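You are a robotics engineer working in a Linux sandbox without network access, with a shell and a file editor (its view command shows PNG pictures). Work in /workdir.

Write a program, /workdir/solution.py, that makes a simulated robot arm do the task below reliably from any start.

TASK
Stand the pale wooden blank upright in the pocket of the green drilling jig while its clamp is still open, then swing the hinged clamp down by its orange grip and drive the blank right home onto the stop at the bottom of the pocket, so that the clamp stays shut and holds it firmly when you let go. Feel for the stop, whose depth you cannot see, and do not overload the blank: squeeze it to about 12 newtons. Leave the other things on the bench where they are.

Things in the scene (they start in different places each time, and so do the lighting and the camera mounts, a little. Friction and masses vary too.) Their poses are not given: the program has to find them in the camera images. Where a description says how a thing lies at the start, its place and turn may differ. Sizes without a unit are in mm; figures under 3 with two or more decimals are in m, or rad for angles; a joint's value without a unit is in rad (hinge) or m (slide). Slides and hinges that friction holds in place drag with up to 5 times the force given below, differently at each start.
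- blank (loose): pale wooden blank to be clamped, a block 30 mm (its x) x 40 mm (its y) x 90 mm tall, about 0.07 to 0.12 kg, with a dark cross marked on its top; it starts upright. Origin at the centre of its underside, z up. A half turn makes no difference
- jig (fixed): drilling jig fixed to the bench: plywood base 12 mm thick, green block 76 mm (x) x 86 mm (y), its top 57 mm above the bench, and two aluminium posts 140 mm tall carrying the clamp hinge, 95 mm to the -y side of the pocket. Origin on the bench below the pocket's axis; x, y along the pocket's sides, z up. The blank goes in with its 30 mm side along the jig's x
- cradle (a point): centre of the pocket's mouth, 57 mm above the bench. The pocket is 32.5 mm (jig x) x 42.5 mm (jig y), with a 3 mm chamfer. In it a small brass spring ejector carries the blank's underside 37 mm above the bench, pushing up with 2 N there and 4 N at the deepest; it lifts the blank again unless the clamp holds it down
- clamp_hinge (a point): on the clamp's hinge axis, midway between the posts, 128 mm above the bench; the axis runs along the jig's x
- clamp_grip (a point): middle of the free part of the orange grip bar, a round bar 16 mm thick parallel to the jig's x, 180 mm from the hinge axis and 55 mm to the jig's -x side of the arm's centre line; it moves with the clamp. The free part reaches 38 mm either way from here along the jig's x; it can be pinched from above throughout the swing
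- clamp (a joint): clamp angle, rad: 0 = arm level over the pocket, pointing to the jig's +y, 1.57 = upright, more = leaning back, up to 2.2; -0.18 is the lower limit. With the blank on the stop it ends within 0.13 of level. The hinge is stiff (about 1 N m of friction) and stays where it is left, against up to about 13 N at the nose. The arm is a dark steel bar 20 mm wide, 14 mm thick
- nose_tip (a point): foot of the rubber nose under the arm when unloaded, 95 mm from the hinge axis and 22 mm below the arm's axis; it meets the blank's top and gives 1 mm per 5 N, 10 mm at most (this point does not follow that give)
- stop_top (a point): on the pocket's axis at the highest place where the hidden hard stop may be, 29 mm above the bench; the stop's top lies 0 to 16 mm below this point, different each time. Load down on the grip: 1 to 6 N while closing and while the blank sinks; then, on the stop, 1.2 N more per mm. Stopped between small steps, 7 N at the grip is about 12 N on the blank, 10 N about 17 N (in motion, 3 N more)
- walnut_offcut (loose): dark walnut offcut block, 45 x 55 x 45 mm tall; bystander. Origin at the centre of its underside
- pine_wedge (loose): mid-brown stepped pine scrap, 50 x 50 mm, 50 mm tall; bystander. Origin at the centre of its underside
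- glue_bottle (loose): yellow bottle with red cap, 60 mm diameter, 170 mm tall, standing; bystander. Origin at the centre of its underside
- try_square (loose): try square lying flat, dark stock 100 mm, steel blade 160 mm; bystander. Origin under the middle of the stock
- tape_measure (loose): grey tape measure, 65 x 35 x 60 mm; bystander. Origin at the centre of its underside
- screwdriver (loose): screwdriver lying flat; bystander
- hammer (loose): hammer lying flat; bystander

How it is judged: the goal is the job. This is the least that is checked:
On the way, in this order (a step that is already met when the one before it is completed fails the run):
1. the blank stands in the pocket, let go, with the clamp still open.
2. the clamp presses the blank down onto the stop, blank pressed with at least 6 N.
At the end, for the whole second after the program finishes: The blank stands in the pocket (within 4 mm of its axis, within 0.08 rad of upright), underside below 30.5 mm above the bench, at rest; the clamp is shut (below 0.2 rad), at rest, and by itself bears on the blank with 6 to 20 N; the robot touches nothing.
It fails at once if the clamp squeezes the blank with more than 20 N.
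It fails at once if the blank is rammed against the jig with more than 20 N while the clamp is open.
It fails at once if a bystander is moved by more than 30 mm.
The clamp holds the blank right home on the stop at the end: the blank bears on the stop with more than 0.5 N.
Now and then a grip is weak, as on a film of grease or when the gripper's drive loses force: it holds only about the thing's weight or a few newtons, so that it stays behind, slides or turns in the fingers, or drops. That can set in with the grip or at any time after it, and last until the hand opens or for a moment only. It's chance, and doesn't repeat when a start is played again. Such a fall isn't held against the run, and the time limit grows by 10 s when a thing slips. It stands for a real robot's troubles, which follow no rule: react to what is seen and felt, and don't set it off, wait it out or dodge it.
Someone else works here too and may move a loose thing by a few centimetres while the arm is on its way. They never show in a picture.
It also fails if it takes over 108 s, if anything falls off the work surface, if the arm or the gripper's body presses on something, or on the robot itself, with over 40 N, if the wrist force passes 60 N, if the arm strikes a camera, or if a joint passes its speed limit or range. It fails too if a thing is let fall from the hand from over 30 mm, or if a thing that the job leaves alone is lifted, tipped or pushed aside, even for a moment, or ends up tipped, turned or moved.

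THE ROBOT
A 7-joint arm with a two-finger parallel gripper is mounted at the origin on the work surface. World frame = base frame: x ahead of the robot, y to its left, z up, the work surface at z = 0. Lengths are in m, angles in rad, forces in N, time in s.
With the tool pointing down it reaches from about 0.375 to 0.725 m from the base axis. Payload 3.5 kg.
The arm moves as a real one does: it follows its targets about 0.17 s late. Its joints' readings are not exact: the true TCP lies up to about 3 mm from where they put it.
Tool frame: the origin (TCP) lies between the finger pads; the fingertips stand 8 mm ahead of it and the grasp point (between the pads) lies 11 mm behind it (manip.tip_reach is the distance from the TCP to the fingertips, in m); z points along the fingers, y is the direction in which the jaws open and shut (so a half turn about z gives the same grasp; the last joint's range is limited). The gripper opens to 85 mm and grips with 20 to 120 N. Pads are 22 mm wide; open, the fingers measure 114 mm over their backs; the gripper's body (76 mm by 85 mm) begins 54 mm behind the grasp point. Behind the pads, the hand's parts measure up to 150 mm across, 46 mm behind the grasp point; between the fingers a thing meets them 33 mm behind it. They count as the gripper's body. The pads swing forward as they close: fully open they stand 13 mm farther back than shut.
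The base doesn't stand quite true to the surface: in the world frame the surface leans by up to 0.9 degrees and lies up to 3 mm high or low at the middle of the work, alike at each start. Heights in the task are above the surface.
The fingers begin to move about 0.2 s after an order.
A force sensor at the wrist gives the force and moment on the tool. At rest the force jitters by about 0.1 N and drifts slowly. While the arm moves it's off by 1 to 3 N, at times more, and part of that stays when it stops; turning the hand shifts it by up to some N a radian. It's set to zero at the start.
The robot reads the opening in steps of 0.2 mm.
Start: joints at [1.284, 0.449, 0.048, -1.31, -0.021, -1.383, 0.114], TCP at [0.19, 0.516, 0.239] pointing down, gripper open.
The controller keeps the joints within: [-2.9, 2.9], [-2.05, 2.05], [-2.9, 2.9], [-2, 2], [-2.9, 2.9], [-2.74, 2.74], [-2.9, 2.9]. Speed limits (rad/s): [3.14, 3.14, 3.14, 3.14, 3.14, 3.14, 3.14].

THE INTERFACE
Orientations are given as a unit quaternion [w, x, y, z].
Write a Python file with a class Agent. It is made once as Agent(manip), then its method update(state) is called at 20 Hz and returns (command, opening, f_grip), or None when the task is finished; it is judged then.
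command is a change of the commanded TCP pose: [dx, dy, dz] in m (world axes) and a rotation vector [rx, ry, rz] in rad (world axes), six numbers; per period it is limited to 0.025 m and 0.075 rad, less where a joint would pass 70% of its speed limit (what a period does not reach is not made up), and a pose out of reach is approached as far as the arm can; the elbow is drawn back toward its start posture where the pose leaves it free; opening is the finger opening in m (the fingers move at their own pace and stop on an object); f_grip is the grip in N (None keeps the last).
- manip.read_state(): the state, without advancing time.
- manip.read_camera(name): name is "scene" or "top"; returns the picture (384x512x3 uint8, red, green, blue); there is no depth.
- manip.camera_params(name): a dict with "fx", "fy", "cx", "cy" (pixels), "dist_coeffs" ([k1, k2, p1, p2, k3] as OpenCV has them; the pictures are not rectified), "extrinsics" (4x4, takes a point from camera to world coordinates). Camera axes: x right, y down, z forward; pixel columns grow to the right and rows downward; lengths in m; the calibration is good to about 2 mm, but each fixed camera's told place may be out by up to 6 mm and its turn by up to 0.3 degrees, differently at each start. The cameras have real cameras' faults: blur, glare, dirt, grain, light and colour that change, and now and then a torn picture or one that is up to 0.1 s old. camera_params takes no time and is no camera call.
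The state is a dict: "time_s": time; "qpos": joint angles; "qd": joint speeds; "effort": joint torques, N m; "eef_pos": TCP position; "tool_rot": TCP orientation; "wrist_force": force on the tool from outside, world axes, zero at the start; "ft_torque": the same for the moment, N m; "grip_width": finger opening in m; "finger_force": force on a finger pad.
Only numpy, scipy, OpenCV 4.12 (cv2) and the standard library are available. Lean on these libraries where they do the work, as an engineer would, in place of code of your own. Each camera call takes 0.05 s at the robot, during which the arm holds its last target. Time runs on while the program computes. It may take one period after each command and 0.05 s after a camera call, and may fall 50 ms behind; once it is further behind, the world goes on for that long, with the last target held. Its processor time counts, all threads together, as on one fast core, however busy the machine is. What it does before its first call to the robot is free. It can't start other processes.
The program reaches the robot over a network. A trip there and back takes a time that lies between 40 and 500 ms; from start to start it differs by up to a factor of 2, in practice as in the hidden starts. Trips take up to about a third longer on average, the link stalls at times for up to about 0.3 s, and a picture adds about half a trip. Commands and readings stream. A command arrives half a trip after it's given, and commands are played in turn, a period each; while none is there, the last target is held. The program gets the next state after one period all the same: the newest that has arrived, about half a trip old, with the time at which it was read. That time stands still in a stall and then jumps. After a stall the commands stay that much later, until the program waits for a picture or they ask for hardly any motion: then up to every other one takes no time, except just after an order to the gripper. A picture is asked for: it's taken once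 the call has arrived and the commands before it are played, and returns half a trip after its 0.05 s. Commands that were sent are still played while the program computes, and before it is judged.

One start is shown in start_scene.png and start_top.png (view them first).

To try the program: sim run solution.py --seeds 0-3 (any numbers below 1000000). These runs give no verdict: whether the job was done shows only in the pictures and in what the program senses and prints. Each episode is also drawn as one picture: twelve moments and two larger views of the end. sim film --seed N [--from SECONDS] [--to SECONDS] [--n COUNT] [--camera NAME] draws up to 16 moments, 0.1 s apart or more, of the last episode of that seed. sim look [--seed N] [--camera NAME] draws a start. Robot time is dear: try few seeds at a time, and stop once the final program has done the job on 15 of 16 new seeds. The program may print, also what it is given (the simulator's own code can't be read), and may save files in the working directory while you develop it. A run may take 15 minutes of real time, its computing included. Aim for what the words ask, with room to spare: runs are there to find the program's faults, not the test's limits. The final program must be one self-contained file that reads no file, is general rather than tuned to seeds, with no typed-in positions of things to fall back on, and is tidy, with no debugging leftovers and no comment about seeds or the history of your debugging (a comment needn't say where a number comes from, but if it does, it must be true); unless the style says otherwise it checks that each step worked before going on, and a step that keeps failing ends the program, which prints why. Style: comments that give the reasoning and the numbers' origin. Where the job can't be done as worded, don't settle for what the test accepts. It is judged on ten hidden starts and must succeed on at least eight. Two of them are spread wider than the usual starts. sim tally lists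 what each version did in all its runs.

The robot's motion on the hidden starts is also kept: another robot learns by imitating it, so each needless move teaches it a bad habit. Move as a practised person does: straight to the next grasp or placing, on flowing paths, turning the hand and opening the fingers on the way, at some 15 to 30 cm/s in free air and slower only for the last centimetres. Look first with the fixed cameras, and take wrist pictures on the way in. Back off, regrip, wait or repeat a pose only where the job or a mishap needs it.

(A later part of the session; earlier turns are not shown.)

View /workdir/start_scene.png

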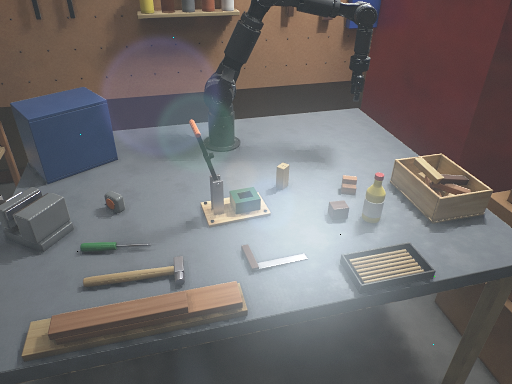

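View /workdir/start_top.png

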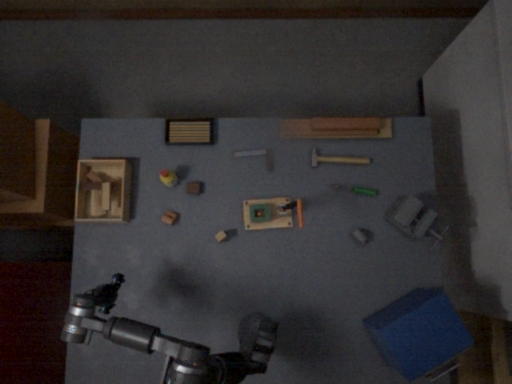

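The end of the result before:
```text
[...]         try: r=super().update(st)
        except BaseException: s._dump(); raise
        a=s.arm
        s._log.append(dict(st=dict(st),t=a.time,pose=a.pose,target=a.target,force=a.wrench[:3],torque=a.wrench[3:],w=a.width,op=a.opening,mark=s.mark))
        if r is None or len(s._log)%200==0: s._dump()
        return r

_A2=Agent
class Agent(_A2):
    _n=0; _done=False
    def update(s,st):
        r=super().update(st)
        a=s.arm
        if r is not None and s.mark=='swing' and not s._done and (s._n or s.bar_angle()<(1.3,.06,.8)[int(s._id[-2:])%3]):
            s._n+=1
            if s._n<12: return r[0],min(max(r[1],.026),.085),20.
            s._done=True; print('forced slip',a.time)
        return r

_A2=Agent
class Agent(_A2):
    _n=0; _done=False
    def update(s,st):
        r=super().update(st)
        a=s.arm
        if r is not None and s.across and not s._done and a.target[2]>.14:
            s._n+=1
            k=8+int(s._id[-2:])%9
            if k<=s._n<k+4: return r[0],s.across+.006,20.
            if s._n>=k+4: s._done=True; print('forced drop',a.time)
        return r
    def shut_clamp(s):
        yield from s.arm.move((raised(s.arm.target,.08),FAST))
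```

```bash
cd /workdir; sed -n 338,625p mot.py
```

```text
    def pick_blank(self):
        arm = self.arm
        grasp = self.choose_grasp()
        arm.opening = 75 * MM
        path = self.route_to(raised(grasp, HOVER))
        yield from arm.follow(path)
        yield from arm.hold(0.15) if in_reach(path) else arm.settle()
        # Someone may have moved the blank meanwhile, so the last look is from just above it.
        if not self.support:
            seen = self.find_standing_blank(80 * MM)
            if seen is None:
                raise Mishap("the blank is no longer where it stood")
            print('DBG relook',(seen-self.blank)*1e3)
            self.blank = seen
            grasp = self.choose_grasp()
        yield from arm.move((raised(grasp, 50 * MM), 0.2), (grasp, NEAR))
        yield from self.grip_blank()
        self.hang = arm.pose[2] - self.support  # the fingers may close up to 2 mm from the planned height

    def grip_blank(self):
        arm = self.arm
        yield from arm.close()
        # The fingers' reading tells which side is between them; a blank held askew reads wider.
        side = 30 * MM if arm.width < 38 * MM else 40 * MM
        if not side - 2 * MM < arm.width < side + 4 * MM:
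            raise Mishap("the fingers did not close squarely on the blank")
        self.across, self.weakened = side, False

    def release_blank(self):
        yield from self.arm.open(self.across + 25 * MM)
        self.across = None

    def entry_yaw(self, across, near):
        return same_grasp(self.jig[2] + (np.pi / 2 if across < 35 * MM else 0), near, self.jig)

    def choose_grasp(self):
        """The grasp that keeps clear of the bottle and turns the hand least.

        Jaws across the 30 mm side are much preferred: in the jig they then close along the
        scene camera's line of sight, which it judges worst, and the knuckles face away from the clamp.
        """
        point = (*self.blank[:2], self.support + GRASP_HEIGHT)
        options = []
        for across, quarter, penalty in ((30 * MM, np.pi / 2, 0.0), (40 * MM, 0.0, 4.0)):
            entry = self.entry_yaw(across, self.arm.target[3])
            grasp = hand(point, same_grasp(self.blank[2] + quarter, (entry + 3 * self.arm.target[3]) / 4, point))
            room = gap(np.linspace(grasp, raised(grasp, HOVER), 7), self.bottle)
            options.append((penalty + max(0.0, 14 * MM - room) / MM, room, grasp))
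        _, room, grasp = min(options, key=lambda option: option[0])
        print('DBG gaps',[o[1] for o in options])
        if room < 0:
            raise Failure("the bottle stands too close to the blank for the hand")
        return grasp

    def route_to(self, goal):
        """A path that curves down onto goal; it stays high for longer if the bottle is in the way."""
        arm = self.arm
        back = (arm.target - goal) * (0.15, 0.15, 0, 0, 0)
        above = min(50 * MM, max(0.0, arm.target[2] - goal[2]))
        path = arm.plan((raised(goal + back, above), FAST), (goal, FAST))
        if gap(path[:-4], self.bottle) < min(20 * MM, gap(path[-1:], self.bottle)):
            path = arm.plan((at_height(arm.target, 0.23), FAST), (at_height(goal, 0.23), FAST), (goal, FAST))
        return path

    def check_grip(self):
        if self.arm.width < self.across - 3 * MM:
            self.across = None
            raise Mishap("the blank slipped out of the fingers")
        self.weakened |= self.arm.pinch < 17.0  # a sound 20 N grip reads 21 to 28 N

    def carry(self):
        """Lifts the blank clear of the scraps and brings it to rest over the pocket."""
        arm = self.arm
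        goal = hand((*self.jig[:2], LOOK_HEIGHT + GRASP_HEIGHT), self.entry_yaw(self.across, arm.target[3]))
        laden = HAND + (box((-20, 20), (-20, 20), (0, 74)),)
        for lift in (75 * MM, 190 * MM):  # over the scraps, or else over the bottle
            path = arm.plan((at_height(arm.target, max(GRASP_HEIGHT + lift, arm.target[2])), FAST), (goal, FAST))
            if gap(path, self.bottle, laden) >= min(15 * MM, gap(path[:6], self.bottle, laden)):
                break
        yield from arm.follow(path, self.check_grip)
        yield from arm.settle()

    def see_held(self):
        """Fits the held blank in the last scene picture.

        Returns (unexplained share, offset, tilt, twist): how far its underside seems to lie from where a
        true grasp would have it, taken at the height it should have, and its turn about the jaw axis and its own.
        """
        arm, scene = self.arm, self.scene
        axes = arm.rotation.as_matrix()
        half = self.across / 2 / MM
        for part in (box((-14, 14), (half, half + 15), (-80, 20)), box((-14, 14), (-half - 15, -half), (-80, 20)),
                     box((-30, 30), (-60, 60), (-80, -25))):  # the fingers, and the knuckles above them
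            scene.cover(corners(part) @ axes.T + arm.pose[:3])
        # The blank's rounded lower edge looks about 1.5 mm short (found by feeling for the pocket's walls).
        shape = corners(box((half - 35, 35 - half), (-half, half), (-90, -1.5)))
        foot = arm.pose[:3] + self.hang * axes[:, 2]
        patch = Patch(scene, np.vstack([shape @ axes.T + foot - drop * UP for drop in (0, 20 * MM)]), 9)
        # Askew between the 22 mm pads the blank holds them further apart; the picture tells which way.
        askew = (arm.width - self.across) / (22 * MM)
        twists = (askew, -askew) if askew > 0.03 else (0.0,)
        starts = [foot + aside * axes[:, 0] - slid * self.sight_line(foot)
                  for aside, slid, _ in grid(np.arange(-12, 13, 3) * MM, np.arange(0, 21, 3) * MM)]
        start = min(starts, key=lambda start: np.linalg.norm(patch.misfit(shape @ axes.T + start)))
        fits = []
        for twist, tilts in itertools.product(twists, (False, True)):
            unit = np.array([MM, MM, 0.02 * tilts])

            def misfit(q):
                x, y, tilt = q * unit
                turned = axes @ Rotation.from_euler("YZ", (tilt, twist)).as_matrix()
                return patch.misfit(shape @ turned.T + start + (x, y, 0))
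            cost, q = refine(misfit, 3)
            # A sound grip keeps the blank as it stood, so a tilt has to earn its place.
            fits.append((cost + 0.02 * tilts, (start - foot + q * unit)[:2], q[2] * unit[2], twist))
        return min(fits, key=lambda fit: fit[0])

    def sight_line(self, point):
        """The level step away from the scene camera that looks the same as a unit rise of point."""
        return (point - self.scene.eye) / (self.scene.eye - point)[2] * (1, 1, 0)

    def aim_held(self):
        """Sees the held blank and the jig in one picture, so that the camera's errors cancel.

        Returns the hand pose that would put the blank upright on the pocket's axis at bench level,
        and the doubt (standard deviation) about its place and about its height.
        """
        arm = self.arm
        for _ in range(3):
            self.look(self.scene)
            self.check_grip()
            _, jig = fit_jig(self.scene, self.jig)
            unexplained, offset, tilt, twist = self.see_held()
            print('DBG held %.2f'%unexplained,offset*1e3,'%.3f %.3f'%(tilt,twist),(jig-self.jig)*1e3,self.weakened,arm.width)
            if unexplained < 1.0 and np.linalg.norm((jig - self.jig)[:2]) < 2 * MM:  # a torn picture moves the jig
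                break
        else:
            raise Mishap("the held blank cannot be made out")
        self.jig = (self.jig + jig) / 2

        # The offset has three causes: what is left of the camera's error, the blank sitting to one side
        # along the pads, and its having slid down in a weak grip. It is shared out by their likely sizes;
        # a slide is allowed for if the grip was felt to weaken or the offset is too large without it.
        along_pads = arm.rotation.as_matrix()[:2, 0]
        causes = np.column_stack([np.eye(2), along_pads, -self.sight_line(arm.pose[:3] - GRASP_HEIGHT * UP)[:2]])
        noise = np.diag([0.9 * MM, 0.4 * MM]) ** 2
        for slide in (10 * MM,) if self.weakened else (0.2 * MM, 10 * MM):
            prior = np.diag([1.7 * MM, 1.5 * MM, 3 * MM, slide]) ** 2
            spread = causes @ prior @ causes.T + noise
            if offset[0] < 0 or offset @ np.linalg.solve(spread, offset) < 2.5 ** 2:  # slides only seem nearer
                break
        gain = prior @ causes.T @ np.linalg.inv(spread)
        *camera_error, aside, slid = gain @ offset
        doubt = np.sqrt(np.diag(prior - gain @ causes @ prior))
        print('DBG share',np.array([*camera_error,aside,slid])*1e3)
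        if slid > 22 * MM or abs(tilt) > 0.25:
            raise Mishap("the blank hangs too badly in the fingers")
        self.jig_for_arm = self.jig - (*camera_error, 0)
        # The hand turns to undo tilt and twist; its y and z axes point against those of pitch and yaw.
        goal = hand((0, 0, 0), self.entry_yaw(self.across, arm.target[3]) + twist, arm.pose[4] + tilt)
        goal[:3] = (*self.jig_for_arm[:2], 0) - hand_rotation(goal).apply((aside, 0, self.hang + slid))
        return goal, np.hypot(doubt[:2], 0.6 * MM), doubt[3]

    def insert(self, goal, doubt, height_doubt):
        """Lowers the blank into the pocket and lets go.

        The chamfer was found not to lead a firmly held blank in, so it has to be within PLAY.
        If it meets the rim instead, the moment at the wrist tells which edge did, and the next try
        goes where the pocket is then most likely to be.
        """
        arm, axes = self.arm, turn(self.jig[2])
        self.goal0=goal.copy()
        places = square(8 * MM, 0.25 * MM)  # where the pocket's axis may be, seen from goal along the jig's axes
        belief = np.sum([weight * np.exp(-0.5 * np.sum((places[:, :2] / (doubt * scale)) ** 2, axis=1))
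                         for weight, scale in ((1.0, 1.0), (0.05, 2.0), (0.003, 4.0))], axis=0)
        aim, rim = np.zeros(3), RIM
        self.unloaded = arm.wrench
        yield from arm.follow(arm.plan((raised(goal, RIM + 2.5 * MM + 2 * height_doubt), NEAR)), self.check_grip)
        for _ in range(12):
            touched = yield from self.lower(goal[2] + min(rim, RIM - 2 * height_doubt) - 2 * MM)
            if not touched:
                touched = yield from self.sink(goal[2] + rim - (RIM - EJECTOR))
            if not touched:
                break
            edge, edge_doubt = yield from self.back_off()
            rim = arm.target[2] - goal[2] - 1 * MM
            overhang = aim[:2] - places[:, :2]
            # An overhanging side touches with its edge; of two overhanging sides either may touch.
            fits = np.exp(-0.5 * (((edge @ axes)[:2] - np.sign(overhang) * BLANK[1, :2]) / edge_doubt) ** 2) + 0.02
            belief *= np.maximum((fits * (np.abs(overhang) > PLAY - 0.2 * MM)).max(1), 0.002)
            side = int(np.sqrt(len(places)))
            chance = ndimage.gaussian_filter(ndimage.uniform_filter(belief.reshape(side, side), 9), 1.0)
            aim = places[chance.argmax()]
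            print('DBG touch %.1f'%(rim*1e3),edge@axes*1e3,'%.1f'%(edge_doubt*1e3),aim*1e3)
            yield from arm.follow(np.linspace(arm.target, hand(goal[:3] + axes @ aim + (rim + 0.6 * MM) * UP, *goal[3:]), 6)[1:])
        else:
            yield from arm.move((raised(arm.target, 20 * MM), NEAR))
            raise Mishap("the pocket was not found by touch")
        self.jig_for_arm[:2] += (arm.target - goal)[:2]
        yield from arm.hold(0.1)
        yield from self.release_blank()

    def load(self):
        """Force and moment on the hand from the present contact."""
        return self.arm.wrench - self.unloaded

    def lower(self, until, speed=CREEP):
        """Creeps down until the hand is below a height. Returns whether the blank touched something first."""
        arm = self.arm
        loads = [0.0, 0.0]
        # A touch takes off the blank's weight, 0.7 N or more, and even a weak grip adds as much again.
        # The sensor is only that good once the arm has caught up from the fast move before.
        while (arm.pose[2] > until or np.mean(loads[-3:]) > 0.8) and arm.target[2] > until - 6 * MM:
            self.check_grip()
            loads.append(self.load()[2])
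            creeping = arm.pose[2] - arm.target[2] < 2 * speed
            if np.mean(loads[-3:]) > (1.3 if creeping else 4.0):
                return True
            yield arm.step(raised(arm.target, -speed * PERIOD * arm.informed))
        return False

    def sink(self, bottom):
        """Gathers speed down the pocket, giving way to its walls. Returns whether the blank caught on the way."""
        arm = self.arm
        speed = CREEP
        while arm.target[2] > bottom:
            self.check_grip()
            load = self.load()
            if load[2] > 4.0:  # more than the ejector gives at its top
                return arm.pose[2] > bottom + 10 * MM
            give = (load[:2] - np.clip(load[:2], -1.2, 1.2)) * 0.4 * MM
            speed = min(speed + 20 * MM * PERIOD, 20 * MM)
            yield arm.step(arm.target + PERIOD * np.array([*give, -speed * arm.informed, 0, 0]))
        return False

    def back_off(self):
        """Lifts 1 mm off a touch. Returns the point touched, from the underside's centre, and the doubt about it."""
        arm = self.arm
        loads, heights = [], [arm.pose[2]]
        for count in range(40):
            # In a weak grip the blank is pushed up the pads, and the hand may then stay as much lower.
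            # If the load has not gone by the time it should have, the hand goes on rising.
            yield arm.step(at_height(arm.target, min(heights) + 1 * MM + max(count - 16, 0) * CREEP * PERIOD))
            loads.append(self.load())
            heights.append(arm.pose[2])
            if count > 4 and loads[-1][2] < 0.8:
                break
        else:  # it was the sensor's zero that had moved
            self.unloaded = arm.wrench
        loads = np.array(loads)
        fx, fy, fz, mx, my, _ = np.average(loads, axis=0, weights=np.maximum(loads[:, 2], 1e-3) ** 2)
        fz, lever = max(fz, 0.5), SENSOR_BACK + GRASP_HEIGHT
        # The doubt is mostly the sensor's 0.25 N of sideways error at the end of the long lever.
        return np.array([-lever * fx - my, mx - lever * fy, 0]) / fz, 2 * MM + 0.25 * lever / fz

    # -------------------------------------------------------------- after a mishap with the blank

    def find_lost_blank(self):
        """Ends with the hand free and the blank standing at a known place."""
        arm = self.arm
        if self.across:
            back = hand((*self.blank[:2], arm.target[2]), arm.target[3])
            yield from arm.move((back, FAST))
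            yield from self.set_down(at_height(back, self.support + GRASP_HEIGHT), 22 * MM)
        arm.opening = 75 * MM
        over_jig = np.linalg.norm(arm.target[:2] - self.jig[:2]) < 0.12
        clear = GRASP_HEIGHT + HOVER + over_jig * RIM
        yield from arm.open(arm.opening)
        yield from arm.move((at_height(arm.target, max(arm.target[2], clear)), FAST))
        # Mostly it has just stayed behind.
        seen = self.find_standing_blank(20 * MM)
        if seen is not None and np.hypot(*(seen - self.blank)[:2]) < 15 * MM:
            self.blank, self.support = seen, 0.0
            return
        for height in (EJECTOR, RIM):
            seen = self.blank_over_pocket(height)
            if seen is not None:
                self.blank, self.support = seen, height
                return
        # It has fallen somewhere: step aside, so that both cameras see the bench.
        lost_at = arm.pose[:3] if np.linalg.norm(arm.pose[:3] - self.home[:3]) > 0.05 else self.jig * (1, 1, 0)
        yield from arm.move((at_height(arm.target, self.home[2]), FAST), (self.home, FAST))
        yield from arm.hold(0.2)
        self.look(*self.cameras)
        self.mark_bottle(self.cameras)
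        area = self.open_bench(lost_at, 0.25) | self.open_bench(self.blank, 0.12)
        (score, pose), shape = max(((find_blank(self.cameras, shape, area), shape) for shape in (BLANK, *LYING)),
                                   key=lambda found: found[0][0])
```

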